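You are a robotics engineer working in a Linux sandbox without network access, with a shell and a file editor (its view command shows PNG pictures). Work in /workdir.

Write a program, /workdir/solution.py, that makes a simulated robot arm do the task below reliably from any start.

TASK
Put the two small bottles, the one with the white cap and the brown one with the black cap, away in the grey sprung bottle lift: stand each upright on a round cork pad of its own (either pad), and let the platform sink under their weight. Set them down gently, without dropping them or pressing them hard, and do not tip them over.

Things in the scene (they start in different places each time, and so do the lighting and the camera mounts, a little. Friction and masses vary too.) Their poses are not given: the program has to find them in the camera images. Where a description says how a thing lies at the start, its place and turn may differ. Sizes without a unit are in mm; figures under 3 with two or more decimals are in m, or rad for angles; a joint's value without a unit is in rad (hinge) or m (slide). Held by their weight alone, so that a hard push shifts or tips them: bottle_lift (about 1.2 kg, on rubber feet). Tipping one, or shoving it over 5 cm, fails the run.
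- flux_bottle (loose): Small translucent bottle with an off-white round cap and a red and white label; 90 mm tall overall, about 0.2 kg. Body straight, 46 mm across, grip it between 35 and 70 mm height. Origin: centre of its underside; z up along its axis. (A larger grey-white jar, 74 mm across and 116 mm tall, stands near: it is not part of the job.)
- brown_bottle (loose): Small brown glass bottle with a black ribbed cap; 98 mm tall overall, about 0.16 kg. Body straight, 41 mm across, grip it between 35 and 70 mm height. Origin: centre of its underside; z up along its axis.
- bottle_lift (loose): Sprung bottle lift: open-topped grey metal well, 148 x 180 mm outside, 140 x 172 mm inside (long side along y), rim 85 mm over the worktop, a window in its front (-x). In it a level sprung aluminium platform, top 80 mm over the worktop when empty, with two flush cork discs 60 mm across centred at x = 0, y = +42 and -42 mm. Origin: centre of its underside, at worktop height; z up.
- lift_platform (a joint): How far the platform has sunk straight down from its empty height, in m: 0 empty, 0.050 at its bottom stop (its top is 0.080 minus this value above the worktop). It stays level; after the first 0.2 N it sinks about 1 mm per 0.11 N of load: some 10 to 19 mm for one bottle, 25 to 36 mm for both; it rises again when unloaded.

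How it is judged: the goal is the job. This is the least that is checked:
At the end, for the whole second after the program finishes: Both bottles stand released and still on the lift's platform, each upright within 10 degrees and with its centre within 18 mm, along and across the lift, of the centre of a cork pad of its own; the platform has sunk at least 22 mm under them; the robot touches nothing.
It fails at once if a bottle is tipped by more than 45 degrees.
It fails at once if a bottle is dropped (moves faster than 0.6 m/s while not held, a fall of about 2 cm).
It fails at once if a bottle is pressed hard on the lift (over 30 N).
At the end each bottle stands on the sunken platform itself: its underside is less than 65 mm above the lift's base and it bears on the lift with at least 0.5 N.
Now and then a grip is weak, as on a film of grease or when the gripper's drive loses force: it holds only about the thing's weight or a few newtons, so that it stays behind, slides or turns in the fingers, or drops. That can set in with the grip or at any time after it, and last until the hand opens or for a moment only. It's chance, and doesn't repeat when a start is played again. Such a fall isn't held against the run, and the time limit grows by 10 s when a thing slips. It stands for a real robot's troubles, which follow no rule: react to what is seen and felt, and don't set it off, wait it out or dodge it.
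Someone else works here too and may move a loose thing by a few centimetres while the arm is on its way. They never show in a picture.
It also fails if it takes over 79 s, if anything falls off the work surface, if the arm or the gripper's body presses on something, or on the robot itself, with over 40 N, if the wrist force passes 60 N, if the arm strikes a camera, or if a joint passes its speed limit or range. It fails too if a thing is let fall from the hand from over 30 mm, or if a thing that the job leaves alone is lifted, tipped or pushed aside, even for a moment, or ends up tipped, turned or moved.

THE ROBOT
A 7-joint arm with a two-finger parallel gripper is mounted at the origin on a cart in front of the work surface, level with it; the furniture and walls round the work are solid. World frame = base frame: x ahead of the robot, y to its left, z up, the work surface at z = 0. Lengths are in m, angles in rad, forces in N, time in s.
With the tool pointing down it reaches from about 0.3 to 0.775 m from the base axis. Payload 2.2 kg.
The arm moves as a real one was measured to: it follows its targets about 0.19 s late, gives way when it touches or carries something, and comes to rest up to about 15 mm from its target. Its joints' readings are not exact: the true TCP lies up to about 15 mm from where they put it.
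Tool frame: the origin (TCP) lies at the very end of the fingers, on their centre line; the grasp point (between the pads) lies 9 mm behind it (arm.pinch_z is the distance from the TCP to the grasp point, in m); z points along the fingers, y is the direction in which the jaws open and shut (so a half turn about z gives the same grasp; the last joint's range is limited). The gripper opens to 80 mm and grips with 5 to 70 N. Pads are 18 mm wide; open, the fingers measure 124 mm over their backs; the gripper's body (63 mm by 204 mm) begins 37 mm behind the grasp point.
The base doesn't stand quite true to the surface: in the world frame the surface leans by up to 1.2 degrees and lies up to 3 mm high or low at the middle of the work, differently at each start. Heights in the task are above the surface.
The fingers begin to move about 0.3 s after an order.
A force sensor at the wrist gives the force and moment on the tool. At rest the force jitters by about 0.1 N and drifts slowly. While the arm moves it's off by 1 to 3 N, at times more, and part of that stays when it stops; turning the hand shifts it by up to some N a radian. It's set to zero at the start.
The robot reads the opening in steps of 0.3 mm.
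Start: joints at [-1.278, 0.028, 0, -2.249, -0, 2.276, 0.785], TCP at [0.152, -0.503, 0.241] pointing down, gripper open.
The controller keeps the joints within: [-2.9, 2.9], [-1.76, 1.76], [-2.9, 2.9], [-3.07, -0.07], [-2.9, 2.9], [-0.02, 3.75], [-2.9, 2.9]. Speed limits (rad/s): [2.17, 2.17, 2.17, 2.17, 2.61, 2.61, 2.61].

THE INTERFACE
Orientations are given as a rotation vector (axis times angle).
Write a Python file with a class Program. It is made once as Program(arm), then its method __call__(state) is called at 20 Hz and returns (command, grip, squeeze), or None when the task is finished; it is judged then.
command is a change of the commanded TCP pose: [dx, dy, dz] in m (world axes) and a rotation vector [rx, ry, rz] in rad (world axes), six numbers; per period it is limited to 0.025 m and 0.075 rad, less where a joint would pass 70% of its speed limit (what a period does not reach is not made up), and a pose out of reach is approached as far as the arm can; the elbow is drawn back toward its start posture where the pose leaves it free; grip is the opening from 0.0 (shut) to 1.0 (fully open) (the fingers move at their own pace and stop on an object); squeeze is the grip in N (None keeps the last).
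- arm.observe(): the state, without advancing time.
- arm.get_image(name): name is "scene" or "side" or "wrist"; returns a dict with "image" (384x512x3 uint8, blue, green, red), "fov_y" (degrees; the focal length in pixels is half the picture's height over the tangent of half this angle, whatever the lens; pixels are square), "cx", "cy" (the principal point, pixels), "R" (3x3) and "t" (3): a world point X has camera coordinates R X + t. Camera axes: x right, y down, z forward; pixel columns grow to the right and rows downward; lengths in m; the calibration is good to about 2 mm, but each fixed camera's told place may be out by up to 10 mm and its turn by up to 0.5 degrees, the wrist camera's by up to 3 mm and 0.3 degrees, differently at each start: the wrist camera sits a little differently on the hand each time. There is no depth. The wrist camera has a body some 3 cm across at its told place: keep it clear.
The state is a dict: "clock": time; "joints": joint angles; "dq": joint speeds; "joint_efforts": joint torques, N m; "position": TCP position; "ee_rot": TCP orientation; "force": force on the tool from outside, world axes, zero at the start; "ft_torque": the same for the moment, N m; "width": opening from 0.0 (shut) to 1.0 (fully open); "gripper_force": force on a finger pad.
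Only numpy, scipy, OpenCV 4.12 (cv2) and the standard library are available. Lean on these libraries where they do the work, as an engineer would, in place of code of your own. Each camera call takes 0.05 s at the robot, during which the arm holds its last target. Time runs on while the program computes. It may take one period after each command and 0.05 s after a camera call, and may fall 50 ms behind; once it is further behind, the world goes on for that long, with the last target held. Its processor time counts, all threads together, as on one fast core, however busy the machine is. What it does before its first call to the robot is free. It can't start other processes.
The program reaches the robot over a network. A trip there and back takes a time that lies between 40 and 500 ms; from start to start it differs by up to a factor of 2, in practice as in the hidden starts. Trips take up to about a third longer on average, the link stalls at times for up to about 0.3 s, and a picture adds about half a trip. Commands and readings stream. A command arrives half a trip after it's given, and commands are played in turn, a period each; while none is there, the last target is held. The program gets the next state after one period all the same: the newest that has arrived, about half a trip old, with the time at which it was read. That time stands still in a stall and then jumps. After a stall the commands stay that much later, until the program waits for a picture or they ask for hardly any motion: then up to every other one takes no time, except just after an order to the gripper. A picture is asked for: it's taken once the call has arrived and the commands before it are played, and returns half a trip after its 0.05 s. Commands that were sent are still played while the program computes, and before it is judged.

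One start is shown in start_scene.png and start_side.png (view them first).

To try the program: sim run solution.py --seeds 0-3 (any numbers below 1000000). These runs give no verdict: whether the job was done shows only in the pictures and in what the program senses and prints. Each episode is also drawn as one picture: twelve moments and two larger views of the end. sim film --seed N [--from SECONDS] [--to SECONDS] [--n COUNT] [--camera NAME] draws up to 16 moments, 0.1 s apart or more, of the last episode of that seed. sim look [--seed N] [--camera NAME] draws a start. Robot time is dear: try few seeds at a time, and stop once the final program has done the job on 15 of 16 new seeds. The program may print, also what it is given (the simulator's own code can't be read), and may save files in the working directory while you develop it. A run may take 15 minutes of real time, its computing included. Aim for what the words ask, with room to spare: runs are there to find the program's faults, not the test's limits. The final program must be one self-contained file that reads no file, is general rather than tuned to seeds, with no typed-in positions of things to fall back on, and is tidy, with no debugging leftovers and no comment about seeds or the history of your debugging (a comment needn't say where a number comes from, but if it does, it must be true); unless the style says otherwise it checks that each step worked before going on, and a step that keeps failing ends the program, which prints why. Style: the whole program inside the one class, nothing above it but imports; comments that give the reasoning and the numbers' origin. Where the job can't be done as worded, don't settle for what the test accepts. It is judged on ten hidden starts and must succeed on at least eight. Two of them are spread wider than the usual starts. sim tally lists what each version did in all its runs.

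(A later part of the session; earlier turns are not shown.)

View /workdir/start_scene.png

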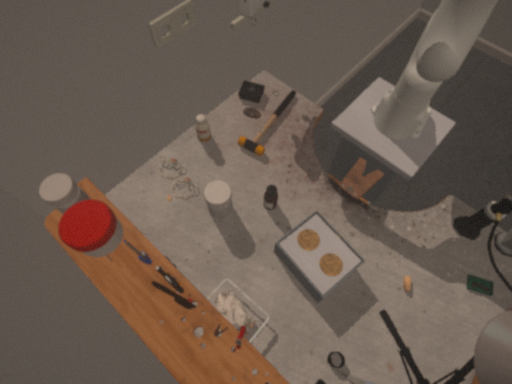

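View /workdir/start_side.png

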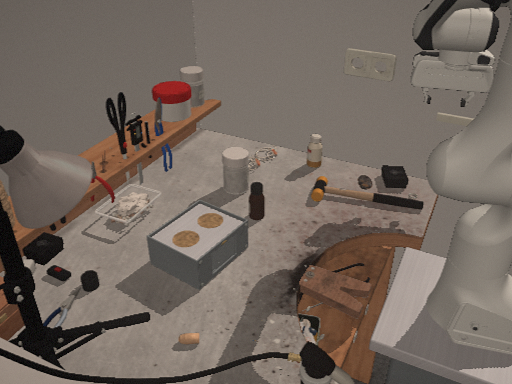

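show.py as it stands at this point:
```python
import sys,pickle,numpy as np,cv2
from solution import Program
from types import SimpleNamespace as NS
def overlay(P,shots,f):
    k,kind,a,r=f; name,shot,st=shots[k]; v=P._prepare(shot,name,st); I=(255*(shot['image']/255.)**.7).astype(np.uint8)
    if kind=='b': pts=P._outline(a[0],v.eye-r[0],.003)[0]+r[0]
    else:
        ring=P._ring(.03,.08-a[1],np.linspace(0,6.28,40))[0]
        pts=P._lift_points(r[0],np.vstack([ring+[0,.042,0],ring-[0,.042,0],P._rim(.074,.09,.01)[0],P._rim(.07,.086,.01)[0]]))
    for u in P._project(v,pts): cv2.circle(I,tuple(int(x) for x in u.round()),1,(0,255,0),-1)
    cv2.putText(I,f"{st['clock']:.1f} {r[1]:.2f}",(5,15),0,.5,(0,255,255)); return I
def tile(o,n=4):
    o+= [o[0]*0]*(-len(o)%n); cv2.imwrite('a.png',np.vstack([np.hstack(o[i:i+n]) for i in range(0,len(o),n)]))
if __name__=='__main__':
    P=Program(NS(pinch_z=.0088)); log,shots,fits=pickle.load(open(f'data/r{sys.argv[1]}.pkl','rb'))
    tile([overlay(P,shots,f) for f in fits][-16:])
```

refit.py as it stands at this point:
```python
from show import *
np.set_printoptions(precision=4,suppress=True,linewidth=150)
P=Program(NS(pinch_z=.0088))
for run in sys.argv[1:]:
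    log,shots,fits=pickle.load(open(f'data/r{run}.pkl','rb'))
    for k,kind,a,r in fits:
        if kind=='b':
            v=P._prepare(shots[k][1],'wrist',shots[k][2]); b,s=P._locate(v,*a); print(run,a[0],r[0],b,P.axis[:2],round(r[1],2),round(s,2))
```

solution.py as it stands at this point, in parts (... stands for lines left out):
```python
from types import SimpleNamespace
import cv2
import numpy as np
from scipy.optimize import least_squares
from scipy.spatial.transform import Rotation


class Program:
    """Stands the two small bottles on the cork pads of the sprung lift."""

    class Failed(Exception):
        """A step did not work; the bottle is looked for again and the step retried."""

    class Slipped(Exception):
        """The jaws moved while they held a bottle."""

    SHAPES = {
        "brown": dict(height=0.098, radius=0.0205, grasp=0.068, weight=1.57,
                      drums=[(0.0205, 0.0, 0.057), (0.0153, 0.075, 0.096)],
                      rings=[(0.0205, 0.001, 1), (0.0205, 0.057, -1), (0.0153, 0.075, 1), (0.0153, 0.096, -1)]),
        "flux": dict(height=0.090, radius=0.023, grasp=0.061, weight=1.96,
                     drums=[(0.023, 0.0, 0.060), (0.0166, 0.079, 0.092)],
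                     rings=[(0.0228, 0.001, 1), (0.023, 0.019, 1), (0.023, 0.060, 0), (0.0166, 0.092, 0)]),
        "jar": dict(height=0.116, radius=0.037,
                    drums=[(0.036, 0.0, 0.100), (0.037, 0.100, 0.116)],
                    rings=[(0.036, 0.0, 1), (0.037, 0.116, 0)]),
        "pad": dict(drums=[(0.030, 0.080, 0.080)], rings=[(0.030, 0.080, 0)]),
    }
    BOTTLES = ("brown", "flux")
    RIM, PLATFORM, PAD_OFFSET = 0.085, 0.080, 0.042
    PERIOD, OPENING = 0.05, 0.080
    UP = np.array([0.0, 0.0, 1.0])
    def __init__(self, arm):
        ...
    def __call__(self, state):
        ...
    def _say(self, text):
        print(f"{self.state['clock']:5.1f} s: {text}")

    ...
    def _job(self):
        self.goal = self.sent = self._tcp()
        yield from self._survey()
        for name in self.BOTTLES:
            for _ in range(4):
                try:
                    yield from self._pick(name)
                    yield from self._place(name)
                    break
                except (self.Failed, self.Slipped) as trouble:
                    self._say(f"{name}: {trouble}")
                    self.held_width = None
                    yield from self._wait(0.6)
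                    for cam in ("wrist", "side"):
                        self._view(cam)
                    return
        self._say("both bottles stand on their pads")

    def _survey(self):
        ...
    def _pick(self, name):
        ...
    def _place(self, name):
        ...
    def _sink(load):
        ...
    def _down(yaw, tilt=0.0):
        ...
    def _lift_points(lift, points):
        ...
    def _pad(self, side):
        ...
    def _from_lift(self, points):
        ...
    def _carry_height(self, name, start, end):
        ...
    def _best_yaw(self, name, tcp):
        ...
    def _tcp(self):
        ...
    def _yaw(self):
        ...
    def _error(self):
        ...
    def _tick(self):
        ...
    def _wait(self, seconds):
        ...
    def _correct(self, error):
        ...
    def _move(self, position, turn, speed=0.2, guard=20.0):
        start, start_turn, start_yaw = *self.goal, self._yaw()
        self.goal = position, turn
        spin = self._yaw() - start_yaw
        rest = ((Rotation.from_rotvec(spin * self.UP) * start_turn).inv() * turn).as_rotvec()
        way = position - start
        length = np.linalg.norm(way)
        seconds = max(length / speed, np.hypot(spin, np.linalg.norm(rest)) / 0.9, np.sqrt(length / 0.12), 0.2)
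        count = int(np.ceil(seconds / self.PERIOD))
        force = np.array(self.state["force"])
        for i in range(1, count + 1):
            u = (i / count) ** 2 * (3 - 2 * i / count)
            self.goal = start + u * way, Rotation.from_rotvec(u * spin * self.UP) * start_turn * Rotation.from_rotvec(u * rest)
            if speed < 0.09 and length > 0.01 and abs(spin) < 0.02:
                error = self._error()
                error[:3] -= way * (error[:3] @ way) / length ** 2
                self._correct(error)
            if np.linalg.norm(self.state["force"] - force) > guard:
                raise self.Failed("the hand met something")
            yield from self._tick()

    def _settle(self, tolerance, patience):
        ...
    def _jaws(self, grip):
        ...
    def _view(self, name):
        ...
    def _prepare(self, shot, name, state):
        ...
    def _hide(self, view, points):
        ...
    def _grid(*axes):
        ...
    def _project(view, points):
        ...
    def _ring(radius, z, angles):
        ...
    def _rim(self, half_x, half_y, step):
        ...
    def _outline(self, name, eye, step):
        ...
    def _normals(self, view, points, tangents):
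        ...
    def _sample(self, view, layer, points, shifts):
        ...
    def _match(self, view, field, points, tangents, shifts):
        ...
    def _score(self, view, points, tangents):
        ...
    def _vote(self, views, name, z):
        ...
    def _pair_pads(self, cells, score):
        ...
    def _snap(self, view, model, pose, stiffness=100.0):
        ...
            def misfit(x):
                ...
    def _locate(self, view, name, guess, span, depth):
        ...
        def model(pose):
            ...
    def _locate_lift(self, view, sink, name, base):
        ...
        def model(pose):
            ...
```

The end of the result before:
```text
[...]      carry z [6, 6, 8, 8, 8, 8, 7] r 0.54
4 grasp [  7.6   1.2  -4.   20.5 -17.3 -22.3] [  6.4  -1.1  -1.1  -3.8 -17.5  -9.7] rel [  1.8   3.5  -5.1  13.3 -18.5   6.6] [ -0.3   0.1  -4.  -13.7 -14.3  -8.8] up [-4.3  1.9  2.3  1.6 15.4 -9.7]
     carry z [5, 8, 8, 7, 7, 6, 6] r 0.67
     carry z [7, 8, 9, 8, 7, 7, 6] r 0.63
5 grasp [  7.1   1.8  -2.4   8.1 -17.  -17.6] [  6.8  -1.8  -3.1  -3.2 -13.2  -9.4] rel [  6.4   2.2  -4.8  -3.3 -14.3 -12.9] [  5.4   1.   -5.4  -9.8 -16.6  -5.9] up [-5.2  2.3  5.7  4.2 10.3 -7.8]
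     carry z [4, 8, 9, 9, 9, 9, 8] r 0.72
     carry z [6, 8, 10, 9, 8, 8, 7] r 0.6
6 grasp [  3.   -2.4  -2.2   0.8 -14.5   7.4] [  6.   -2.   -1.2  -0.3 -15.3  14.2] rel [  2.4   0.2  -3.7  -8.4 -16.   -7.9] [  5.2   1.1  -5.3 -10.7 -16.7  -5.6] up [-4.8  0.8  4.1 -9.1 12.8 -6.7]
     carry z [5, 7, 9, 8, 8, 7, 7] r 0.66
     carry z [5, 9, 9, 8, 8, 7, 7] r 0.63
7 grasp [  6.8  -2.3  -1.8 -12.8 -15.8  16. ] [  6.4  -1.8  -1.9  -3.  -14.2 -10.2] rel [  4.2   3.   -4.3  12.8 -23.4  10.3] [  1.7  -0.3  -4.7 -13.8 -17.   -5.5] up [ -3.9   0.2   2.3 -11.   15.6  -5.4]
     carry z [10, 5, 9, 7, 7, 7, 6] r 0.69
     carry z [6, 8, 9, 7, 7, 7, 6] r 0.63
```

```bash
cd /workdir; cp solution.py v1.py; cat > solution.py <<'E'
from types import SimpleNamespace

import cv2
import numpy as np
from scipy.optimize import least_squares
from scipy.spatial.transform import Rotation


class Program:
    """Stands the two small bottles on the cork pads of the sprung lift.

    Things are found by matching their outlines to the edges in the pictures, which shadows and
    the colour of the light hardly disturb. All three cameras give a rough layout. Every grasp
    and set-down is then steered by the wrist camera: it shares the arm's own position error,
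    so that error cancels. The steps are generators that yield one command per period.
    """

    class Failed(Exception):
        """A step did not work."""

    class Slipped(Exception):
        """The jaws moved or lost force while they held a bottle."""

    # Heights, body radii and weights (N) are the task's; the rest of each outline was measured in
    # wrist pictures. Drums are (radius, bottom, top), the last being the cap. Rings are (radius,
    # height, half that shows as an edge: 1 near, -1 far, 0 both).
    # The gripper's body begins 37 mm behind the grasp point, so from above only the top of the
    # allowed 35-70 mm band can be used: the grasp heights leave it 7-8 mm over the cap.
    SHAPES = {
        "brown bottle": dict(
            height=0.098, radius=0.0205, grasp=0.068, weight=1.57, dark=True,
            drums=[(0.0205, 0.0, 0.057), (0.0153, 0.075, 0.096)],
            rings=[(0.0205, 0.001, 1), (0.0205, 0.057, -1), (0.0153, 0.075, 1), (0.0153, 0.096, -1)]),
        "flux bottle": dict(
            height=0.090, radius=0.023, grasp=0.061, weight=1.96, dark=False,
            drums=[(0.023, 0.0, 0.060), (0.0166, 0.079, 0.092)],
            rings=[(0.0228, 0.001, 1), (0.023, 0.019, 1), (0.023, 0.060, 0), (0.0166, 0.092, 0)]),
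        "jar": dict(
            height=0.116, radius=0.037,
            drums=[(0.036, 0.0, 0.100), (0.037, 0.100, 0.116)],
            rings=[(0.036, 0.0, 1), (0.037, 0.116, 0)]),
        "pad": dict(drums=[(0.030, 0.080, 0.080)], rings=[(0.030, 0.080, 0)]),
    }
    # The taller goes first: while holding it, the gripper's body passes over the shorter one.
    BOTTLES = ("brown bottle", "flux bottle")

    # The lift, from the task: heights, the pads' offset, half sizes, and the spring in N/m.
    RIM, PLATFORM, PAD_OFFSET = 0.085, 0.080, 0.042
    OUTSIDE, INSIDE = (0.074, 0.090), (0.070, 0.086)
    PRELOAD, SPRING = 0.2, 110.0

    PERIOD, OPENING = 0.05, 0.080
    SQUEEZE, FIRM_SQUEEZE = 30.0, 60.0  # N: 15 times a bottle's weight, and twice that after a slip
    TRAVEL = 0.205    # the empty hand's height: some 30 mm over a bottle that stands in the lift
    SEEN = 0.5        # outline score from which a close look is believed (true matches reach 0.6-0.95)
    ON_PAD = 0.013    # 18 mm are allowed; the rest is left for measuring error
    TOUCH = 8.0       # N: well over the sensor's 3 N of error in motion, well under the 30 N limit
    MAX_TROUBLES = 4  # the time limit has no room for more repeats
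    # Joint friction leaves the arm short of its target. Measured offsets that make up for it on
    # the way up and on the way down: outward from the base, upward, and pitch.
    DRAG_UP, DRAG_DOWN = (-0.0043, 0.007, 0.014), (0.005, -0.003, -0.015)
    UP = np.array([0.0, 0.0, 1.0])

    def __init__(self, arm):
        cv2.setNumThreads(1)     # processor time is counted over all threads
        self.arm = arm
        self.state = None
        self.grip, self.squeeze = 1.0, self.SQUEEZE
        self.goal = None         # (position, rotation) where the TCP should be
        self.sent = None         # the commanded pose: the goal plus the trim
        self.step = np.zeros(3)  # the last change of the commanded position
        self.trim = np.zeros(6)
        self.drag = None         # which of the friction offsets the trim was last set to
        self.things = {}         # name -> centre of its underside
        self.lift = None         # x, y, z, yaw
        self.placed = set()
        self.hold = None         # jaw width and pad force expected while a bottle is carried
        self.hang = None         # from the TCP to the carried bottle's underside
        self.steps = self._job()

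    def __call__(self, state):
        self.state = state
        command = next(self.steps, None)
        return None if command is None else (command, self.grip, self.squeeze)

    def _say(self, text):
        print(f"{self.state['clock']:5.1f} s: {text}")

    # ---------------------------------------------------------------------------- the job

    def _job(self):
        self.goal = self.sent = self._tcp()
        troubles = 0
        while len(self.placed) < len(self.BOTTLES):
            name = next(n for n in self.BOTTLES if n not in self.placed)
            try:
                if name not in self.things:
                    yield from self._survey(name, troubles)
                    if self._in_lift(name):  # it fell in, perhaps onto its pad
                        yield from self._inspect(name)
                        continue
                yield from self._pick(name)
                yield from self._place(name)
                yield from self._inspect(name)
            except self.Failed as trouble:
                troubles += 1
                self._say(f"{name}: {trouble}")
                if self.hold is not None:
                    self._say("giving up: the bottle can't be set down safely")
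                    return
                yield from self._jaws(1.0)
                yield from self._rise(self.TRAVEL)
                if troubles > self.MAX_TROUBLES:
                    self._say(f"giving up after {troubles} failed tries")
                    return
        sink = self.lift[2] + self.PLATFORM - np.mean([self.things[n][2] for n in self.BOTTLES])
        self._say(f"done: both bottles stand on their pads; the platform has sunk about {sink * 1000:.0f} mm")

    def _survey(self, name, troubles):
        """Finds the lift, the jar and the loose bottles roughly, from half a metre up."""
        # The hand is tilted by the camera's own slant, so that the camera looks straight down and
        # nothing hides behind the jar. Repeats look from the left and the right in turn.
        if troubles == 0:
            y = -0.20
        elif self.goal[0][2] > 0.4:
            y = -0.28 if self.goal[0][1] > -0.1 else 0.05
        else:
            y = np.clip(self.goal[0][1], -0.28, 0.05)
        yield from self._move(np.array([0.52, y, 0.50]), self._down(0.0, tilt=0.36), speed=0.3)
        yield from self._wait(0.4)
        self._read_layout([self._view(camera) for camera in ("wrist", "scene", "side")])
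        for needed in ("jar", name):
            if needed not in self.things:
                raise self.Failed(f"no upright {needed} is to be seen")

    def _pick(self, name):
        """Closes in on the bottle in three stages, with a look at each, since it may be moved."""
        shape = self.SHAPES[name]
        reach = (shape["grasp"] - self.arm.pinch_z) * self.UP
        stage, yaw = "hover", self._best_yaw(name, self.things[name] + reach)
        for _ in range(9):
            base = self.things[name]
            if stage == "hover":
                height = max(self.TRAVEL, base[2] + 0.135)
                yield from self._rise(height)
                yield from self._move(np.r_[base[:2], height], self._down(yaw), speed=0.28)
                yield from self._settle(0.008, 0.3)
            elif stage == "over":
                yield from self._move(base + (shape["height"] + 0.012) * self.UP, speed=0.12, guard=self.TOUCH)
                yield from self._settle(0.003, 0.6)
            else:
                yield from self._move(base + reach, speed=0.05, guard=self.TOUCH)
                yield from self._settle(0.002, 1.0)
            view = self._view("wrist")
            # The first look must cover a move of a few cm and the arm's 15 mm of height error.
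            base, score = self._locate(view, name, base, *((0.06, 0.018) if stage == "hover" else (0.03, 0.006)))
            if score < self.SEEN:
                if stage == "hover":
                    del self.things[name]
                    raise self.Failed("it is not under the hand")
                stage = "hover"
                continue
            self.things[name] = base
            miss = base + reach - self._tcp()[0]
            aside = np.linalg.norm(miss[:2])
            if stage == "hover":
                self._update_neighbours(view, name)
                last, yaw = yaw, self._best_yaw(name, base + reach)
                if aside < 0.02 and abs(yaw - last) < 0.1:
                    stage = "over"
            elif aside > 0.012:  # the open jaws clear the wider bottle by 17 mm
                stage = "hover"
            elif stage == "over":
                stage = "around"
            elif aside < 0.005 and abs(miss[2]) < 0.005:  # on the middle of the 18 mm pads
                break
        else:
            raise self.Failed("the hand could not be lined up with it")

        self.squeeze = self.SQUEEZE
        yield from self._jaws(0.0)
        width, force = self._grip_reading()
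        if abs(width - 2 * shape["radius"]) > 0.004 or force < 0.5 * self.squeeze:
            raise self.Failed(f"bad grip ({width * 1000:.0f} mm, {force:.0f} N)")
        self.hold = width, force
        self.hang = base - self._tcp()[0]
        if not self._in_lift(name):  # the bench's height as the arm sees it, for clearing the rim
            self.lift[2] = max(self.lift[2], base[2])

    def _place(self, name):
        """Takes the held bottle to its pad; if that goes wrong, back to where it stood."""
        origin, turn = self.things[name], self.goal[1]
        # The pad farther from the other bottle, so that neither is carried over the other.
        other = self.things.get(next(n for n in self.BOTTLES if n != name), origin)
        side = max((-1, 1), key=lambda s: np.linalg.norm((self._pad(s) - other)[:2]))
        trouble, slipped = None, False
        for _ in range(6):
            try:
                if slipped:
                    slipped = False
                    yield from self._feel_again(name, origin)
                    # A doubtful grip is ended at the nearer of the two places known to be clear.
                    back, on = (np.linalg.norm((p - self.goal[0])[:2]) for p in (origin, self._pad(side)))
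                    if back < on:
                        trouble = self.Failed("it was put back after a slip")
                if trouble:
                    yield from self._put_back(name, origin, turn)
                else:
                    yield from self._deliver(name, side)
                break
            except self.Slipped:
                slipped = True
            except self.Failed as failure:
                if self.hold is None or trouble:
                    raise
                trouble = failure
        else:
            raise self.Failed("it keeps slipping")
        self.things[name] = self._tcp()[0] + self.hang
        self.hold = None
        yield from self._jaws(1.0)
        if trouble:
            raise trouble

    def _deliver(self, name, side):
        """Lowers the bottle onto its pad, and on to where the spring bears all of its weight.

        Let go there, it neither falls nor is thrown up. The depth comes from the spring's rate:
        the force sensor's error in motion is as large as a bottle's weight.
        """
        before, after = self._sink(without=name), self._sink(adding=name)
        reach = (self.SHAPES[name]["grasp"] - self.arm.pinch_z) * self.UP
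        for _ in range(6):
            rest = self._pad(side) - after * self.UP
            if np.linalg.norm((rest - self.hang - self.goal[0])[:2]) > 0.012:
                yield from self._carry(name, rest, self._down(self._best_yaw(name, rest + reach)))
                yield from self._settle(0.008, 0.2)
            view = self._view("wrist")
            self._measure_hang(view, name, 0.0)
            base = self._tcp()[0] + self.hang
            self._hide_bottle(view, name, base)
            self._locate_lift(view, max(before, self.lift[2] + self.PLATFORM - base[2]))
            rest = self._pad(side) - after * self.UP
            miss = rest - base
            if np.linalg.norm(miss[:2]) < 0.008 and abs(miss[2]) < 0.006:
                return
            if np.linalg.norm((rest - self.hang - self.goal[0])[:2]) > 0.012:
                continue
            # Line up 10 mm over the platform, so that the bottle isn't dragged across it.
            above = self._pad(side) + (0.010 - before) * self.UP
            if base[2] > above[2] or np.linalg.norm(miss[:2]) >= 0.008:
                yield from self._move(above - self.hang, speed=0.07, guard=self.TOUCH)
            yield from self._move(rest - self.hang, speed=0.035, guard=self.TOUCH)
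            yield from self._settle(0.003, 0.5)
        raise self.Failed("it could not be lined up with its pad")

    def _put_back(self, name, origin, turn):
        if np.linalg.norm((origin - self.goal[0])[:2]) > 0.012:
            yield from self._carry(name, origin, turn)
        target = np.r_[origin[:2], origin[2] - self.hang[2]]
        if self.goal[0][2] > target[2] + 0.015:
            yield from self._move(target + 0.015 * self.UP, turn, speed=0.1)
        try:
            yield from self._move(target, turn, speed=0.025, guard=self.TOUCH)
        except self.Failed:
            pass  # it has touched down a little early, which is as good
        yield from self._settle(0.002, 0.4)

    def _carry(self, name, to, turn):
        """Straight up, then across, no higher than needed in case the bottle should fall."""
        height = self._carry_height(name, self.goal[0], to) - self.hang[2]
        yield from self._rise(height, speed=0.11)
        yield from self._move(np.r_[to[:2], height], turn, speed=0.18, guard=2 * self.TOUCH)

    def _feel_again(self, name, origin):
        """After a slip: brakes, grips harder, and finds out whether and how the bottle is held."""
        self.hold, self.squeeze = None, self.FIRM_SQUEEZE
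        step = self.step
        for share in (0.75, 0.5, 0.25):
            self.goal = self.goal[0] + share * step, self.goal[1]
            yield from self._tick()
        yield from self._jaws(0.0)
        width, force = self._grip_reading()
        if width < 0.02:  # both caps are over 30 mm across
            if np.linalg.norm((origin - self.goal[0])[:2]) > 0.04:
                del self.things[name]
            raise self.Failed("it slipped out of the fingers")
        self.hold = width, force
        self._measure_hang(self._view("wrist"), name, 0.036)
        self._say(f"{name}: the grip gave; its underside is now {-self.hang[2] * 1000:.0f} mm below the fingers")

    def _inspect(self, name):
        """Checks from above that each bottle in the lift stands on a pad of its own."""
        inside = [n for n in self.BOTTLES if n == name or n in self.placed]
        base = self.things[name]
        # With two, from high enough for the camera to see past the nearer one.
        height = base[2] + (0.14 if len(inside) == 1 else 0.23)
        yield from self._rise(height)
        if np.linalg.norm((base - self.goal[0])[:2]) > 0.02:
            yield from self._move(np.r_[base[:2], height], self._down(self._best_yaw(name, base + 0.05 * self.UP)), 0.28)
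        yield from self._wait(0.35)
        view = self._view("wrist")
        self.placed.clear()
        level = self.lift[2] + self.PLATFORM - self._sink()
        for n in sorted(inside, key=lambda n: np.linalg.norm(self.things[n] - view.eye)):
            base, score = self._locate(view, n, np.r_[self.things[n][:2], level], 0.04, 0.012)
            if score < 0.8 * self.SEEN:  # the lift's own edges crowd the outline
                del self.things[n]
                raise self.Failed(f"the {n} is not seen upright in the lift")
            self.things[n] = base
            self._hide_bottle(view, n, base)
        self._locate_lift(view, self._sink())
        taken = set()
        for n in inside:
            x, y = self._in_lift_frame(self.things[n])[:2]
            off = max(abs(x), abs(abs(y) - self.PAD_OFFSET))
            self._say(f"{n} stands {off * 1000:.0f} mm from the centre of a pad")
            if off < self.ON_PAD and np.sign(y) not in taken:
                taken.add(np.sign(y))
                self.placed.add(n)
        if len(self.placed) < len(inside):
            raise self.Failed("a bottle is off its pad")

    # ---------------------------------------------------------------------------- planning

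    @staticmethod
    def _down(yaw, tilt=0.0):
        """The hand pointing down, with its camera towards `yaw`."""
        return Rotation.from_euler("ZY", [yaw, -tilt]) * Rotation.from_rotvec([np.pi, 0, 0])

    @staticmethod
    def _from_frame(pose, points):
        return Rotation.from_rotvec([0, 0, pose[3]]).apply(points) + pose[:3]

    def _in_lift_frame(self, points):
        return Rotation.from_rotvec([0, 0, -self.lift[3]]).apply(points - self.lift[:3])

    def _beyond_lift(self, points):
        return np.max(np.abs(self._in_lift_frame(points)[..., :2]) - self.OUTSIDE, axis=-1)

    def _in_lift(self, name):
        """Told by its height, which still holds if the lift has been moved."""
        return name in self.things and self.things[name][2] > 0.03

    def _pad(self, side):
        return self._from_frame(self.lift, [0.0, side * self.PAD_OFFSET, self.PLATFORM])

    def _sink(self, adding=None, without=None):
        """How far the bottles in the lift press the platform down."""
        load = sum(self.SHAPES[n]["weight"] for n in self.BOTTLES
                   if n == adding or (n != without and self._in_lift(n)))
        return max(load - self.PRELOAD, 0.0) / self.SPRING

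    def _carry_height(self, name, start, end):
        """Height for the bottle's underside: 35 mm over the rim, 20 mm over things by the way."""
        height = self.lift[2] + self.RIM + 0.035
        path = np.linspace(start[:2], end[:2], 60)
        for other, base in self.things.items():
            if other != name:
                shape = self.SHAPES[other]
                gap = np.linalg.norm(path - base[:2], axis=1).min() - shape["radius"]
                # Bottle, fingers, gripper's body: its radius with a margin, its height over the underside.
                for radius, above in ((0.055, 0.0), (0.080, 0.050), (0.130, 0.095)):
                    if gap < radius:
                        height = max(height, base[2] + shape["height"] + 0.020 - above)
        return height

    def _best_yaw(self, name, tcp):
        """The turn of the hand that keeps it clearest of everything else with its TCP at `tcp`."""
        posts = [(*base[:2], self.SHAPES[n]["radius"], base[2] + self.SHAPES[n]["height"])
                 for n, base in self.things.items() if n != name]
        posts += [(x, y, 0.0, z) for x, y, z in self._from_frame(self.lift, self._rim(self.OUTSIDE, 0.02)[0])]
        posts = np.array(posts)
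        # Fingers, body, camera and, less important, the camera's line of sight, as boxes in the
        # tool frame: centre x, half x, half y, underside over the TCP, weight.
        parts = [(0.0, 0.011, 0.062, 0.0, 1.0), (0.0, 0.032, 0.102, 0.046, 1.0),
                 (0.070, 0.028, 0.028, 0.070, 1.0), (0.055, 0.025, 0.015, 0.0, 0.1)]
        # The room between the wall, the shelf and the lamp, measured in the fixed cameras' pictures.
        low, high = np.array([0.0, -0.61]), np.array([0.85, 0.35])
        # The last joint is at about 45 degrees minus the yaw from the bearing; this keeps it within 145.
        bearing, now = np.arctan2(tcp[1], tcp[0]), self._yaw(self.goal)
        yaws = bearing + np.radians(np.arange(-100, 166, 5))
        costs = []
        for yaw in yaws:
            spin = Rotation.from_rotvec([0, 0, yaw]).as_matrix()[:2, :2]
            local = (posts[:, :2] - tcp[:2]) @ spin
            cost = 0.03 * abs(yaw - now)
            for x, half_x, half_y, under, weight in parts:
                gap = np.linalg.norm(np.maximum(np.abs(local - [x, 0]) - [half_x, half_y], 0), axis=1) - posts[:, 2]
                gap = np.maximum(gap, 2 * (tcp[2] + under - posts[:, 3]))  # heights are the better known
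                corners = self._grid([x - half_x, x + half_x], [-half_y, half_y]) @ spin.T + tcp[:2]
                clearance = min(gap.min(), (corners - low).min(), (high - corners).min())
                cost += weight * max(0.0, 1 - clearance / 0.04) ** 2
            costs.append(cost)
        return yaws[np.argmin(costs)]

    # ---------------------------------------------------------------------------- motion

    def _tcp(self):
        return np.array(self.state["position"]), Rotation.from_rotvec(self.state["ee_rot"])

    def _grip_reading(self):
        return self.state["width"] * self.OPENING, self.state["gripper_force"]

    @staticmethod
    def _yaw(pose):
        """The hand's yaw, unwrapped so that the way between two yaws stays in the last joint's range."""
        x = pose[1].apply([1.0, 0, 0])
        middle = np.arctan2(pose[0][1], pose[0][0]) + 0.6
        return middle + (np.arctan2(x[1], x[0]) - middle + np.pi) % (2 * np.pi) - np.pi

    def _error(self):
        position, turn = self._tcp()
        return np.r_[self.goal[0] - position, (self.goal[1] * turn.inv()).as_rotvec()]

    def _tick(self):
        """One period: commands the goal plus the trim, and watches the grip."""
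        if self.hold is not None:
            # A sliding bottle brings its narrower shoulder between the pads.
            width, force = self._grip_reading()
            if abs(width - self.hold[0]) > 0.0015 or force < 0.5 * self.hold[1]:
                raise self.Slipped()
        shift = self.goal[0] + self.trim[:3] - self.sent[0]
        twist = (Rotation.from_rotvec(self.trim[3:]) * self.goal[1] * self.sent[1].inv()).as_rotvec()
        # What exceeds the controller's limits would be lost, so it is kept for the next period.
        share = 1 / max(1.0, np.linalg.norm(shift) / 0.024, np.linalg.norm(twist) / 0.072)
        self.step = share * shift
        self.sent = self.sent[0] + self.step, Rotation.from_rotvec(share * twist) * self.sent[1]
        yield share * np.r_[shift, twist]

    def _wait(self, seconds):
        for _ in range(round(seconds / self.PERIOD)):
            yield from self._tick()

    def _correct(self, error):
        """Integral action; 1.6 per second is calm with the 0.3 s that arm and link lag."""
        limit = np.array([0.02] * 3 + [0.05] * 3)
        self.trim = np.clip(self.trim + 1.6 * self.PERIOD * error, -limit, limit)

    def _move(self, position, turn=None, speed=0.2, guard=np.inf):
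        """A straight, smooth move at mean `speed`; fails if the force changes by over `guard`."""
        start, start_turn = self.goal
        turn = start_turn if turn is None else turn
        way = position - start
        length = np.linalg.norm(way)
        spin = self._yaw((position, turn)) - self._yaw(self.goal)
        tilt = ((Rotation.from_rotvec(spin * self.UP) * start_turn).inv() * turn).as_rotvec()
        bearing = np.arctan2(position[1], position[0])
        wrist = spin - (bearing - np.arctan2(start[1], start[0]))
        # The peak rate is 1.5 times the mean: 0.9 rad/s stays within a period's 0.075 rad and the
        # last joint's allowed speed. The root keeps the acceleration under 0.75 m/s2.
        seconds = max(length / speed, np.hypot(spin, np.linalg.norm(tilt)) / 0.9, abs(wrist) / 1.0,
                      np.sqrt(6 * length / 0.75), 0.2)
        count = int(np.ceil(seconds / self.PERIOD))

        # Friction changes sides when the hand reverses, and a long move makes the old trim stale.
        drag, change = self.DRAG_DOWN if way[2] < -0.015 else self.DRAG_UP, np.zeros(6)
        if (abs(way[2]) > 0.015 and drag != self.drag) or np.linalg.norm(way[:2]) > 0.06:
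            outward = np.array([np.cos(bearing), np.sin(bearing), 0.0])
            change = np.r_[drag[0] * outward + drag[1] * self.UP, drag[2] * np.cross(self.UP, outward)] - self.trim
            self.drag = drag
        ramp = min(count, 5)

        force = np.array(self.state["force"])
        for i in range(1, count + 1):
            u = (i / count) ** 2 * (3 - 2 * i / count)
            self.goal = (start + u * way,
                         Rotation.from_rotvec(u * spin * self.UP) * start_turn * Rotation.from_rotvec(u * tilt))
            if i <= ramp:
                self.trim = self.trim + change / ramp
            elif speed < 0.08 and length > 0.01:  # close work: hold the line; along it the arm only lags
                error = self._error()
                error[:3] -= way * (error[:3] @ way) / length ** 2
                self._correct(error)
            if np.linalg.norm(self.state["force"] - force) > guard:
                self.goal = self._tcp()[0], self.goal[1]
                yield from self._wait(0.15)
                raise self.Failed("the hand met something")
            yield from self._tick()

    def _rise(self, height, speed=0.15):
        if self.goal[0][2] < height - 0.003:
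            yield from self._move(np.r_[self.goal[0][:2], height], speed=speed)

    def _settle(self, tolerance, patience):
        """Waits out the arm's lag, then trims until the TCP reads within `tolerance` of the goal."""
        yield from self._wait(0.35)
        for _ in range(round(patience / self.PERIOD)):
            error = self._error()
            if np.linalg.norm(error[:3]) < tolerance and np.linalg.norm(error[3:]) < 8 * tolerance:
                break
            self._correct(error)
            yield from self._tick()

    def _jaws(self, grip):
        """Opens (1) or shuts (0) the jaws and waits until they are open, or have stopped."""
        self.grip = grip
        width, since = self.state["width"], self.state["clock"]
        for _ in range(50):
            if abs(self.state["width"] - width) > 0.006:  # more than one step of the reading
                width, since = self.state["width"], self.state["clock"]
            is_open = width > 0.95
            # Timed by the readings' own clock, which stands still when the link stalls.
            stopped = not is_open and self.state["clock"] - since > 0.14
            if is_open if grip else stopped:
                return
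            yield from self._tick()

    # ---------------------------------------------------------------------------- finding things

    def _read_layout(self, views):
        """Updates the rough layout from a wrist, a scene and a side view, in that order."""
        if not any(self._in_lift(name) for name in self.BOTTLES):
            self._pair_pads(*self._vote(views, "pad", 0.0))
        if self.lift is None:
            raise self.Failed("the lift is not to be seen")
        for name in (*self.BOTTLES, "jar"):
            if name in self.things:
                continue
            cells, score = self._vote(views, name, 0.0)
            score[self._beyond_lift(cells) < 0.01] = 0
            if name in self.BOTTLES and self.drag is not None and "jar" in self.things:
                # Not the first survey: the bottle may have fallen into the lift.
                raised, inner = self._vote(views, name, self.lift[2] + self.PLATFORM - self._sink(adding=name))
                inside = self._beyond_lift(cells) < -0.01
                cells[inside], score[inside] = raised[inside], inner[inside]
            for base in self.things.values():
                score[np.linalg.norm((cells - base)[:, :2], axis=1) < 0.04] = 0
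            best = np.argmax(score)
            if score[best] > 0.3:
                # The fixed cameras can be out by 25 mm, so the wrist view has the last word.
                base, close = self._locate(views[0], name, cells[best], 0.03, 0.0)
                self.things[name] = np.r_[base[:2], cells[best, 2]] if close > self.SEEN else cells[best]

    def _vote(self, views, name, z):
        """Scores each 3 mm cell within the arm's reach for `name` standing there at height z."""
        step, tile, rows, columns = 0.003, 30, 6, 10
        cells = self._grid(0.28 + step * np.arange(rows * tile), -0.54 + step * np.arange(columns * tile), [z])
        cells = cells.reshape(rows * tile, columns * tile, 3)
        shape, total = self.SHAPES[name], 0
        # Each view's peaks are widened by its calibration error, so that the views can agree.
        for view, weight, slack in zip(views, (0.4, 0.3, 0.3), (7, 11, 15)):
            bench = np.median(view.grey)
            score = np.zeros(cells.shape[:2], np.float32)
            for i, j in np.ndindex(rows, columns):  # within a tile the outline hardly changes
                block = np.s_[i * tile:(i + 1) * tile, j * tile:(j + 1) * tile]
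                shifts = cells[block].reshape(-1, 3)
                middle = shifts.mean(axis=0)
                points, tangents = self._outline(name, view.eye - middle, 0.006)
                match = self._match(view, view.field, points + middle, tangents, shifts - middle)
                if "dark" in shape:  # the two outlines are much alike; the caps tell them apart
                    cap = self._sample(view, view.grey, (shape["height"] - 0.003) * self.UP[None], shifts)[:, 0]
                    match *= np.where((cap < 0.6 * bench) == shape["dark"], 1.0, 0.4)
                score[block] = match.reshape(tile, tile)
            total = total + weight * cv2.dilate(score, np.ones((slack, slack), np.uint8))
        return cells.reshape(-1, 3), cv2.GaussianBlur(total, (0, 0), 2).ravel()

    def _pair_pads(self, cells, score):
        """Takes the best two discs that lie the pads' distance apart for the lift."""
        peaks = []
        for _ in range(8):
            best = np.argmax(score)
            peaks.append((score[best], cells[best]))
            score[np.linalg.norm(cells - cells[best], axis=1) < 0.05] = 0
        pairs = [(min(sa, sb) - 10 * max(abs(np.linalg.norm(a - b) - 2 * self.PAD_OFFSET) - 0.012, 0), a, b)
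                 for i, (sa, a) in enumerate(peaks) for sb, b in peaks[:i]]
        merit, a, b = max(pairs, key=lambda pair: pair[0])
        if merit > (0.3 if self.lift is None else 0.5):
            # The lift is the same after a half turn, as far as it matters here.
            x, y, _ = (a - b) * (1 if a[1] >= b[1] else -1)
            self.lift = np.r_[(a + b) / 2, np.arctan2(-x, y)]

    def _update_neighbours(self, view, name):
        """What stands near the bottle may have been moved as well."""
        for other, base in self.things.items():
            if other != name and np.linalg.norm(base - self.things[name]) < 0.2:
                found, score = self._locate(view, other, base, 0.04, 0.012)
                if score > self.SEEN + 0.15 and np.linalg.norm(found - self.things[name]) > 0.035:
                    self.things[other] = found

    def _measure_hang(self, view, name, slide):
        """Sees where the bottle sits in the hand; it may have slid down by about `slide`."""
        tcp = self._tcp()[0]
        base, score = self._locate(view, name, tcp + (self.hang[2] - slide / 2) * self.UP, 0.010, 0.012 + slide / 2)
        if score > 0.8 * self.SEEN:
            self.hang = base - tcp
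        elif slide:
            raise self.Failed("it slipped and can't be made out in the fingers")

    def _locate(self, view, name, guess, span, depth):
        """Underside and score of an upright thing within `span` (sideways) and `depth` of a guess."""
        wide = cv2.GaussianBlur(view.field, (0, 0), 2.0)
        base = guess
        for field, across, up, step in ((wide, span, depth, 0.002), (view.field, 0.004, 0.006, 0.001)):
            points, tangents = self._outline(name, view.eye - base, 0.004)
            shifts = self._box(across, up, step)
            base = base + shifts[np.argmax(self._match(view, field, points + base, tangents, shifts))]
        # The lean is fitted too: bench and arm differ by a degree or two, which would pass for depth.
        points, tangents = self._outline(name, view.eye - base, 0.002)
        waist = 0.05 * self.UP

        def model(pose):
            lean = Rotation.from_rotvec(np.r_[pose[3:], 0.0])
            return lean.apply(points - waist) + pose[:3], lean.apply(tangents)

        pose = self._snap(view, model, np.r_[base + waist, 0.0, 0.0], np.array([100, 100, 100, 30, 30]))
        base = pose[:3] - Rotation.from_rotvec(np.r_[pose[3:], 0.0]).apply(waist)
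        return base, self._score(view, *model(pose))

    def _locate_lift(self, view, sink):
        """Refits the lift to its pads and rim, allowing for its having been moved by 5 cm."""
        ring, around = self._ring(0.030, self.PLATFORM - sink, np.linspace(0, 2 * np.pi, 50, endpoint=False))
        pieces = [(ring + [0, side * self.PAD_OFFSET, 0], around) for side in (-1, 1)]
        pieces += [self._rim(self.OUTSIDE, 0.012), self._rim(self.INSIDE, 0.012)]
        points, tangents = (np.vstack(part) for part in zip(*pieces))

        def model(pose):
            return self._from_frame(pose, points), self._from_frame(np.r_[0, 0, 0, pose[3]], tangents)

        def search(pose, field, across, up, swing, step):
            shifts = self._box(across, up, step)
            yaws = np.arange(-swing, swing + 1e-6, step / 0.08)  # a step's worth at the rim
            scores = np.array([self._match(view, field, *model(pose + [0, 0, 0, yaw]), shifts) for yaw in yaws])
            i, j = np.unravel_index(scores.argmax(), scores.shape)
            return pose + np.r_[shifts[j], yaws[i]]

        pose = search(self.lift, cv2.GaussianBlur(view.field, (0, 0), 2.5), 0.054, 0.009, 0.3, 0.003)
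        pose = self._snap(view, model, search(pose, view.field, 0.005, 0.009, 0.05, 0.001), 100.0)
        if self._score(view, *model(pose)) < 0.7 * self.SEEN:  # much of it is hidden or out of the picture
            raise self.Failed("the lift is not under the hand")
        self.lift = pose

    # ---------------------------------------------------------------------------- outlines and edges

    def _view(self, camera):
        shot = self.arm.get_image(camera)
        self.state = self.arm.observe()
        return self._prepare(shot, camera, self.state)

    def _prepare(self, shot, camera, state):
        """A picture's projection and its edges: how strong, and which way they run."""
        image = shot["image"]
        focal = image.shape[0] / 2 / np.tan(np.radians(shot["fov_y"]) / 2)
        lens = np.array([[focal, 0, shot["cx"]], [0, focal, shot["cy"]], [0, 0, 1]])
        view = SimpleNamespace(matrix=lens @ np.c_[shot["R"], shot["t"]], eye=-np.array(shot["R"]).T @ shot["t"])
        # Brightness and two colour differences, as contrast against the surroundings.
        mix = np.array([[1 / 3, 1 / 3, 1 / 3], [-0.8, 0, 0.8], [0.4, -0.8, 0.4]], np.float32)
        colour = cv2.transform(cv2.GaussianBlur(image.astype(np.float32), (0, 0), 0.9), mix)
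        view.grey = cv2.extractChannel(colour, 0)
        gain = 1 / (cv2.blur(view.grey, (19, 19)) + 30)[..., None]
        gx = cv2.Sobel(colour, -1, 1, 0, scale=1 / 8) * gain
        gy = cv2.Sobel(colour, -1, 0, 1, scale=1 / 8) * gain
        xx, yy, xy = (cv2.transform(product, np.ones((1, 3), np.float32)) for product in (gx * gx, gy * gy, gx * gy))
        view.tensor = cv2.merge([xx, yy, xy])
        # Direction at twice the angle, of unit length above the noise: a faint edge counts as
        # much as a shadow's, whichever side is the lighter, and texture averages to nothing.
        view.field = cv2.merge([xx - yy, 2 * xy]) / (xx + yy + 0.015 ** 2)[..., None]
        view.open = np.ones(image.shape[:2], np.uint8)
        if camera == "wrist":
            half = state["width"] * self.OPENING / 2
            for side in (-1, 1):
                finger = self._grid([-0.012, 0.012], side * np.array([half - 0.002, half + 0.022]), [-0.04, 0.002])
                self._hide(view, Rotation.from_rotvec(state["ee_rot"]).apply(finger) + state["position"])
        return view

    def _hide(self, view, points):
        """Blanks what lies behind the hull of `points`."""
        hull = cv2.convexHull(self._project(view, points).round().astype(np.int32))
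        for layer in (view.open, view.field, view.tensor):
            cv2.fillConvexPoly(layer, hull, 0)

    def _hide_bottle(self, view, name, base):
        circle = np.linspace(0, 2 * np.pi, 16)
        self._hide(view, base + np.vstack([self._ring(radius + 0.001, z, circle)[0]
                                           for radius, *ends in self.SHAPES[name]["drums"] for z in ends]))

    @staticmethod
    def _grid(*axes):
        return np.stack(np.meshgrid(*axes, indexing="ij"), -1).reshape(-1, len(axes))

    def _box(self, across, up, step):
        """Trial shifts; coarser in height, to which a view from above is less sensitive."""
        flat = np.arange(-across, across + 1e-6, step)
        return self._grid(flat, flat, np.arange(-up, up + 1e-6, 3 * step))

    @staticmethod
    def _ring(radius, z, angles):
        cos, sin = np.cos(angles), np.sin(angles)
        return np.c_[radius * cos, radius * sin, np.full(len(cos), z)], np.c_[-sin, cos, 0 * cos]

    def _rim(self, half, step):
        along_x = self._grid(np.arange(-half[0], half[0], step), [-half[1], half[1]], [self.RIM])
        along_y = self._grid([-half[0], half[0]], np.arange(-half[1], half[1], step), [self.RIM])
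        return np.vstack([along_x, along_y]), np.repeat(np.eye(3)[:2], [len(along_x), len(along_y)], axis=0)

    def _outline(self, name, eye, step):
        """Points and tangents of the edges that a round thing at the origin shows to `eye`."""
        shape = self.SHAPES[name]
        away, bearing = np.hypot(eye[0], eye[1]), np.arctan2(eye[1], eye[0])
        pieces = []
        for radius, z, side in shape["rings"]:
            angles = np.arange(0, 2 * np.pi, step / radius)
            pieces.append(self._ring(radius, z, angles[side * (away * np.cos(angles - bearing) - radius) >= 0]))
        for radius, low, high in shape["drums"]:
            if away > radius:
                count = int((high - low) * away / np.linalg.norm(eye) / step)
                flanks = self._ring(radius, 0.0, bearing + np.array([-1, 1]) * np.arccos(radius / away))[0]
                for z in np.linspace(low, high, count + 2)[1:-1]:
                    pieces.append((flanks + z * self.UP, np.array([self.UP, self.UP])))
        points, tangents = (np.vstack(part) for part in zip(*pieces))
        radius, low, high = shape["drums"][-1]
        seen = np.ones(len(points), bool)
        for z in np.linspace(low, high, 4):  # leave out what the cap hides
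            crossing = points[:, :2] + (eye - points)[:, :2] * (z - points[:, 2:]) / (eye[2] - points[:, 2:])
            seen &= (points[:, 2] >= low) | (np.linalg.norm(crossing, axis=1) > radius + 0.0005)
        return points[seen], tangents[seen]

    @staticmethod
    def _project(view, points):
        h = points @ view.matrix[:, :3].T + view.matrix[:, 3]
        return h[..., :2] / h[..., 2:]

    def _normals(self, view, points, tangents):
        pixels = self._project(view, points)
        along = self._project(view, points + 1e-4 * tangents) - pixels
        along /= np.linalg.norm(along, axis=1, keepdims=True)
        return pixels, np.c_[-along[:, 1], along[:, 0]]

    @staticmethod
    def _sample(view, layer, points, shifts):
        """The layer's values at every point (columns) under every shift (rows)."""
        h = (points @ view.matrix[:, :3].T + view.matrix[:, 3]).astype(np.float32)
        s = (shifts @ view.matrix[:, :3].T).astype(np.float32)
        depth = h[:, 2] + s[:, 2:]
        return cv2.remap(layer, (h[:, 0] + s[:, :1]) / depth, (h[:, 1] + s[:, 1:2]) / depth, cv2.INTER_LINEAR)

    def _match(self, view, field, points, tangents, shifts):
        """For each shift, how well the picture's edges run along the outline: 1 at best."""
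        nx, ny = self._normals(view, points, tangents)[1].T
        wanted = np.c_[nx * nx - ny * ny, 2 * nx * ny].astype(np.float32).ravel()
        return self._sample(view, field, points, shifts).reshape(len(shifts), -1) @ wanted / len(points)

    def _score(self, view, points, tangents):
        """The match of the visible part of an outline, of which up to half may be hidden."""
        still = np.zeros((1, 3))
        seen = self._sample(view, view.open, points, still).mean()
        return float(self._match(view, view.field, points, tangents, still)[0] / max(seen, 0.5))

    def _snap(self, view, model, pose, stiffness):
        """Fits an outline to the nearest edges; `stiffness` (pixels per unit) ties it to its start."""
        start = pose
        for reach in (5.0, 3.0, 2.0):
            pixels, normals = self._normals(view, *model(pose))
            offsets = np.arange(-reach, reach + 0.01, 0.25)
            probes = (pixels[:, None] + offsets[:, None] * normals[:, None]).astype(np.float32)
            xx, yy, xy = cv2.split(cv2.remap(view.tensor, probes, None, cv2.INTER_CUBIC))
            nx, ny = normals[:, :1], normals[:, 1:]
            energy = xx * nx * nx + yy * ny * ny + 2 * xy * nx * ny
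            rows, peak = np.arange(len(pixels)), energy.argmax(axis=1)
            # A true peak, above the noise, and within 30 degrees of the outline's direction.
            good = ((peak > 0) & (peak < len(offsets) - 1)
                    & (energy[rows, peak] > np.maximum(0.012 ** 2, 0.75 * (xx + yy)[rows, peak])))
            if good.sum() < 12:
                break
            edges = probes[rows, peak]

            def misfit(x):
                across = ((self._project(view, model(x)[0]) - edges) * normals).sum(axis=1)
                return np.r_[across[good], stiffness * (x - start)]

            pose = least_squares(misfit, pose, loss="cauchy", f_scale=reach / 4, x_scale=0.001, max_nfev=12).x
        return pose
E
python3 - <<'E'
s=open('solution.py').read()
s=s.replace('''        if not any(self._in_lift(name) for name in self.BOTTLES):
            self._pair''','''        first = not self.things
        if not any(self._in_lift(name) for name in self.BOTTLES):
            self._pair''').replace('''            if name in self.BOTTLES and self.drag is not None and "jar" in self.things:
                # Not the first survey: the bottle may have fallen into the lift.
''','''            if name in self.BOTTLES and not first:  # it may have fallen into the lift
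''')
open('solution.py','w').write(s)
E
cat > t3.py <<'E'
from show import *
import time
np.set_printoptions(precision=3,suppress=True,linewidth=150)
for run in sys.argv[1:]:
    P=Program(NS(pinch_z=.0088)); log,shots,fits=pickle.load(open(f'data/r{run}.pkl','rb'))
    V=[P._prepare(s[1],s[0],s[2]) for s in shots[:3]]; t=time.process_time(); P._read_layout(V); print(run,round(time.process_time()-t,2),P.lift,[f[3][0] for f in fits if f[1]=='l'][:1])
    for n in ('brown bottle','flux bottle','jar','pad'):
        c,s=P._vote(V,n,0); out=[]
        for k in range(4):
            b=s.argmax(); who=[m[0] for m,x in P.things.items() if np.linalg.norm(x-c[b])<.04]+['L']*int(P._beyond_lift(c[b])<.01); out.append(f'{s[b]:.2f}{"".join(who)}'); s[np.linalg.norm(c-c[b],axis=1)<.05]=0
        print('   ',n,P.things.get(n),out,[f[3][0] for f in fits if f[1]=='b' and f[2][0] in n][:1])
E
python3 t3.py 0 1 2 3 4 5 6 7
```

```text
0 1.12 [ 0.633  0.102  0.    -0.311] [array([ 0.642,  0.103,  0.013, -0.33 ])]
    brown bottle [ 0.434 -0.044  0.   ] ['0.69b', '0.25', '0.23', '0.21f'] [array([ 0.444, -0.033,  0.008])]
    flux bottle [ 0.69 -0.15  0.  ] ['0.57f', '0.37L', '0.29', '0.26L'] [array([ 0.693, -0.144,  0.008])]
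    jar [ 0.514 -0.455  0.   ] ['0.56j', '0.31', '0.29L', '0.27b'] []
    pad None ['0.87L', '0.72L', '0.60j', '0.47L'] []
1 1.3 [0.637 0.147 0.    0.185] [array([0.648, 0.147, 0.003, 0.327])]
    brown bottle [ 0.521 -0.274  0.   ] ['0.70b', '0.27', '0.24f', '0.21'] [array([ 0.531, -0.265,  0.007])]
    flux bottle [ 0.43  -0.078  0.   ] ['0.58f', '0.33L', '0.29b', '0.28j'] [array([ 0.443, -0.065,  0.014])]
    jar [ 0.654 -0.246  0.   ] ['0.65j', '0.27L', '0.25L', '0.25b'] []
    pad None ['0.88L', '0.58L', '0.46j', '0.40'] []
2 1.22 [ 0.613  0.085  0.    -0.288] [array([ 0.623,  0.094,  0.006, -0.283])]
    brown bottle [ 0.465 -0.442  0.   ] ['0.70b', '0.34', '0.25f', '0.23'] [array([ 0.466, -0.43 ,  0.008])]
    flux bottle [ 0.49  -0.294  0.   ] ['0.63f', '0.33L', '0.32', '0.32j'] [array([ 0.497, -0.275,  0.009])]
    jar [ 0.685 -0.175  0.   ] ['0.75j', '0.32', '0.29L', '0.27L'] []
    pad None ['0.88L', '0.75L', '0.47j', '0.46L'] []
3 1.22 [ 0.535  0.071  0.    -0.147] [array([ 0.543,  0.08 ,  0.007, -0.139])]
    brown bottle [ 0.41  -0.126  0.   ] ['0.81b', '0.29', '0.27f', '0.21'] [array([ 0.416, -0.113,  0.002])]
    flux bottle [ 0.503 -0.182  0.   ] ['0.66f', '0.34', '0.30L', '0.28b'] [array([ 0.508, -0.169,  0.004])]
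    jar [ 0.502 -0.393  0.   ] ['0.73j', '0.43', '0.33L', '0.30'] []
    pad None ['0.87L', '0.86L', '0.57j', '0.43'] []
4 1.26 [ 0.583  0.165  0.    -0.231] [array([ 0.591,  0.158,  0.009, -0.285])]
    brown bottle [ 0.533 -0.408  0.   ] ['0.50b', '0.38f', '0.24', '0.24'] [array([ 0.538, -0.393,  0.002])]
    flux bottle [ 0.536 -0.299  0.   ] ['0.44f', '0.31L', '0.29L', '0.28j'] [array([ 0.558, -0.294,  0.004])]
    jar [ 0.48  -0.169  0.   ] ['0.56j', '0.34L', '0.32', '0.24'] []
    pad None ['0.76L', '0.58L', '0.44j', '0.39'] []
5 1.23 [0.433 0.108 0.    0.071] [array([0.441, 0.119, 0.002, 0.072])]
    brown bottle [ 0.682 -0.243  0.   ] ['0.79b', '0.28', '0.24f', '0.18j'] [array([ 0.685, -0.233,  0.007])]
    flux bottle [ 0.45  -0.435  0.   ] ['0.64f', '0.28', '0.26L', '0.26b'] [array([ 0.442, -0.398,  0.003])]
    jar [ 0.387 -0.18   0.   ] ['0.56j', '0.28L', '0.26L', '0.25'] []
    pad None ['0.82L', '0.70L', '0.42', '0.41j'] []
6 1.2 [ 0.494  0.054  0.    -0.107] [array([ 0.506,  0.062,  0.012, -0.08 ])]
    brown bottle [ 0.483 -0.46   0.   ] ['0.70b', '0.36', '0.25f', '0.20'] [array([ 0.486, -0.448,  0.01 ])]
    flux bottle [ 0.58  -0.235  0.   ] ['0.62f', '0.31j', '0.30L', '0.29'] [array([ 0.586, -0.225,  0.008])]
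    jar [ 0.457 -0.191  0.   ] ['0.76j', '0.33L', '0.31f', '0.29L'] []
    pad None ['0.93L', '0.92L', '0.48j', '0.43'] []
7 1.23 [ 0.618  0.133  0.    -0.16 ] [array([ 0.629,  0.134,  0.014, -0.177])]
    brown bottle [ 0.602 -0.334  0.   ] ['0.67b', '0.36', '0.24f', '0.22j'] [array([ 0.606, -0.321,  0.006])]
    flux bottle [ 0.494 -0.402  0.   ] ['0.61f', '0.33', '0.29L', '0.29j'] [array([ 0.497, -0.392,  0.006])]
    jar [ 0.445 -0.194  0.   ] ['0.57j', '0.31L', '0.30', '0.27L'] []
    pad None ['0.88L', '0.58L', '0.39f', '0.38'] []
```

```bash
cd /workdir; python3 - <<'E'
s=open('solution.py').read()
a=s.index("            best = np.argmax(score)\n            if score[best] > 0.3:"); b=s.index("    def _vote")
s=s[:a]+'''            # The wrist view has the last word: the fixed cameras can be out by 25 mm.
            found = []
            for vote, cell in self._peaks(cells, score, 3):
                base, close = self._locate(views[0], name, cell, 0.03, 0.0)
                found.append((vote + close, np.r_[base[:2], cell[2]] if close > self.SEEN else cell))
            merit, base = max(found, key=lambda entry: entry[0])
            if merit > 0.8:
                self.things[name] = base

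    @staticmethod
    def _peaks(cells, score, count):
        """The best cells, at least 5 cm apart, as (score, cell)."""
        score, peaks = score.copy(), []
        for _ in range(count):
            best = np.argmax(score)
            peaks.append((score[best], cells[best]))
            score[np.linalg.norm((cells - cells[best])[:, :2], axis=1) < 0.05] = 0
        return peaks

'''+s[b:]
a=s.index("        peaks = []\n        for _ in range(8):"); b=s.index("        pairs = [(min")
s=s[:a]+"        peaks = self._peaks(cells, score, 8)\n"+s[b:]
s=s.replace('''            for base in self.things.values():
                score[np''','''            score[np.linalg.norm(cells, axis=1) > 0.79] = 0  # out of reach
            for base in self.things.values():
                score[np''').replace("Scores each 3 mm cell within the arm's reach for","Scores each 3 mm cell of the bench for")
open('solution.py','w').write(s)
E
cat > t4.py <<'E'
from show import *
import time
np.set_printoptions(precision=2,suppress=True,linewidth=150)
for run in sys.argv[1:]:
    P=Program(NS(pinch_z=.0088)); log,shots,fits=pickle.load(open(f'data/r{run}.pkl','rb'))
    V=[P._prepare(s[1],s[0],s[2]) for s in shots[:3]]; t=time.process_time(); P._read_layout(V); print(run,round(time.process_time()-t,2),end=' ')
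    for n in ('brown bottle','flux bottle','jar'):
        c,s=P._vote(V,n,0); s[P._beyond_lift(c)<.01]=0
        print(n[0],[f'{v:.2f}+{P._locate(V[0],n,x,.03,0)[1]:.2f}' for v,x in P._peaks(c,s,3)],end=' ')
    print()
    f=fits[0]; v=P._prepare(shots[f[0]][1],'wrist',shots[f[0]][2]); b=f[3][0]
    print('     wrong shape',round(P._locate(v,'flux bottle',b,.03,.018)[1],2),'empty',np.array([P._locate(v,n,b+d,.03,.018)[1] for n in P.BOTTLES for d in ([.07,0,0],[-.07,0,0],[0,.07,0],[0,-.07,0])]))
E
python3 t4.py 0 1 2 3 4 5 6 7
```

```text
0 1.42 b ['0.69+0.85', '0.25+0.18', '0.23+0.33'] f ['0.57+0.76', '0.29+0.23', '0.25+0.35'] j ['0.56+0.87', '0.31+0.36', '0.27+0.34'] 
     wrong shape 0.48 empty [0.04 0.23 0.28 0.2  0.08 0.28 0.21 0.23]
1 1.51 b ['0.70+0.84', '0.27+0.24', '0.24+0.66'] f ['0.58+0.72', '0.29+0.87', '0.28+0.60'] j ['0.65+0.86', '0.25+0.26', '0.25+0.30'] 
     wrong shape 0.47 empty [0.32 0.14 0.18 0.11 0.27 0.17 0.18 0.14]
2 1.61 b ['0.70+0.91', '0.34+0.31', '0.25+0.67'] f ['0.63+0.80', '0.32+0.19', '0.32+0.35'] j ['0.75+0.93', '0.32+0.19', '0.27+0.26'] 
     wrong shape 0.53 empty [0.05 0.16 0.16 0.12 0.07 0.15 0.21 0.15]
3 1.41 b ['0.81+0.91', '0.29+0.27', '0.27+0.81'] f ['0.66+0.81', '0.34+0.38', '0.28+0.76'] j ['0.73+0.93', '0.43+0.52', '0.30+0.27'] 
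     wrong shape 0.77 empty [0.26 0.21 0.2  0.16 0.22 0.26 0.21 0.16]
4 1.53 b ['0.50+0.90', '0.38+0.70', '0.24+0.31'] f ['0.44+0.85', '0.28+0.48', '0.28+0.21'] j ['0.56+0.94', '0.32+0.17', '0.24+0.36'] 
     wrong shape 0.57 empty [0.22 0.19 0.91 0.11 0.2  0.16 0.82 0.16]
5 1.53 b ['0.79+0.95', '0.28+0.19', '0.24+0.66'] f ['0.64+0.78', '0.28+0.31', '0.26+0.78'] j ['0.56+0.70', '0.25+0.27', '0.25+0.28'] 
     wrong shape 0.66 empty [0.16 0.19 0.16 0.28 0.11 0.29 0.18 0.39]
6 1.49 b ['0.70+0.88', '0.36+0.31', '0.25+0.77'] f ['0.62+0.86', '0.31+0.53', '0.29+0.07'] j ['0.76+0.89', '0.31+0.43', '0.28+0.90'] 
     wrong shape 0.6 empty [0.16 0.18 0.13 0.09 0.09 0.26 0.18 0.13]
7 1.38 b ['0.67+0.90', '0.36+0.19', '0.24+0.78'] f ['0.61+0.77', '0.33+0.32', '0.29+0.47'] j ['0.57+0.83', '0.30+0.16', '0.26+0.32'] 
     wrong shape 0.56 empty [0.44 0.22 0.2  0.21 0.54 0.31 0.15 0.19]
```

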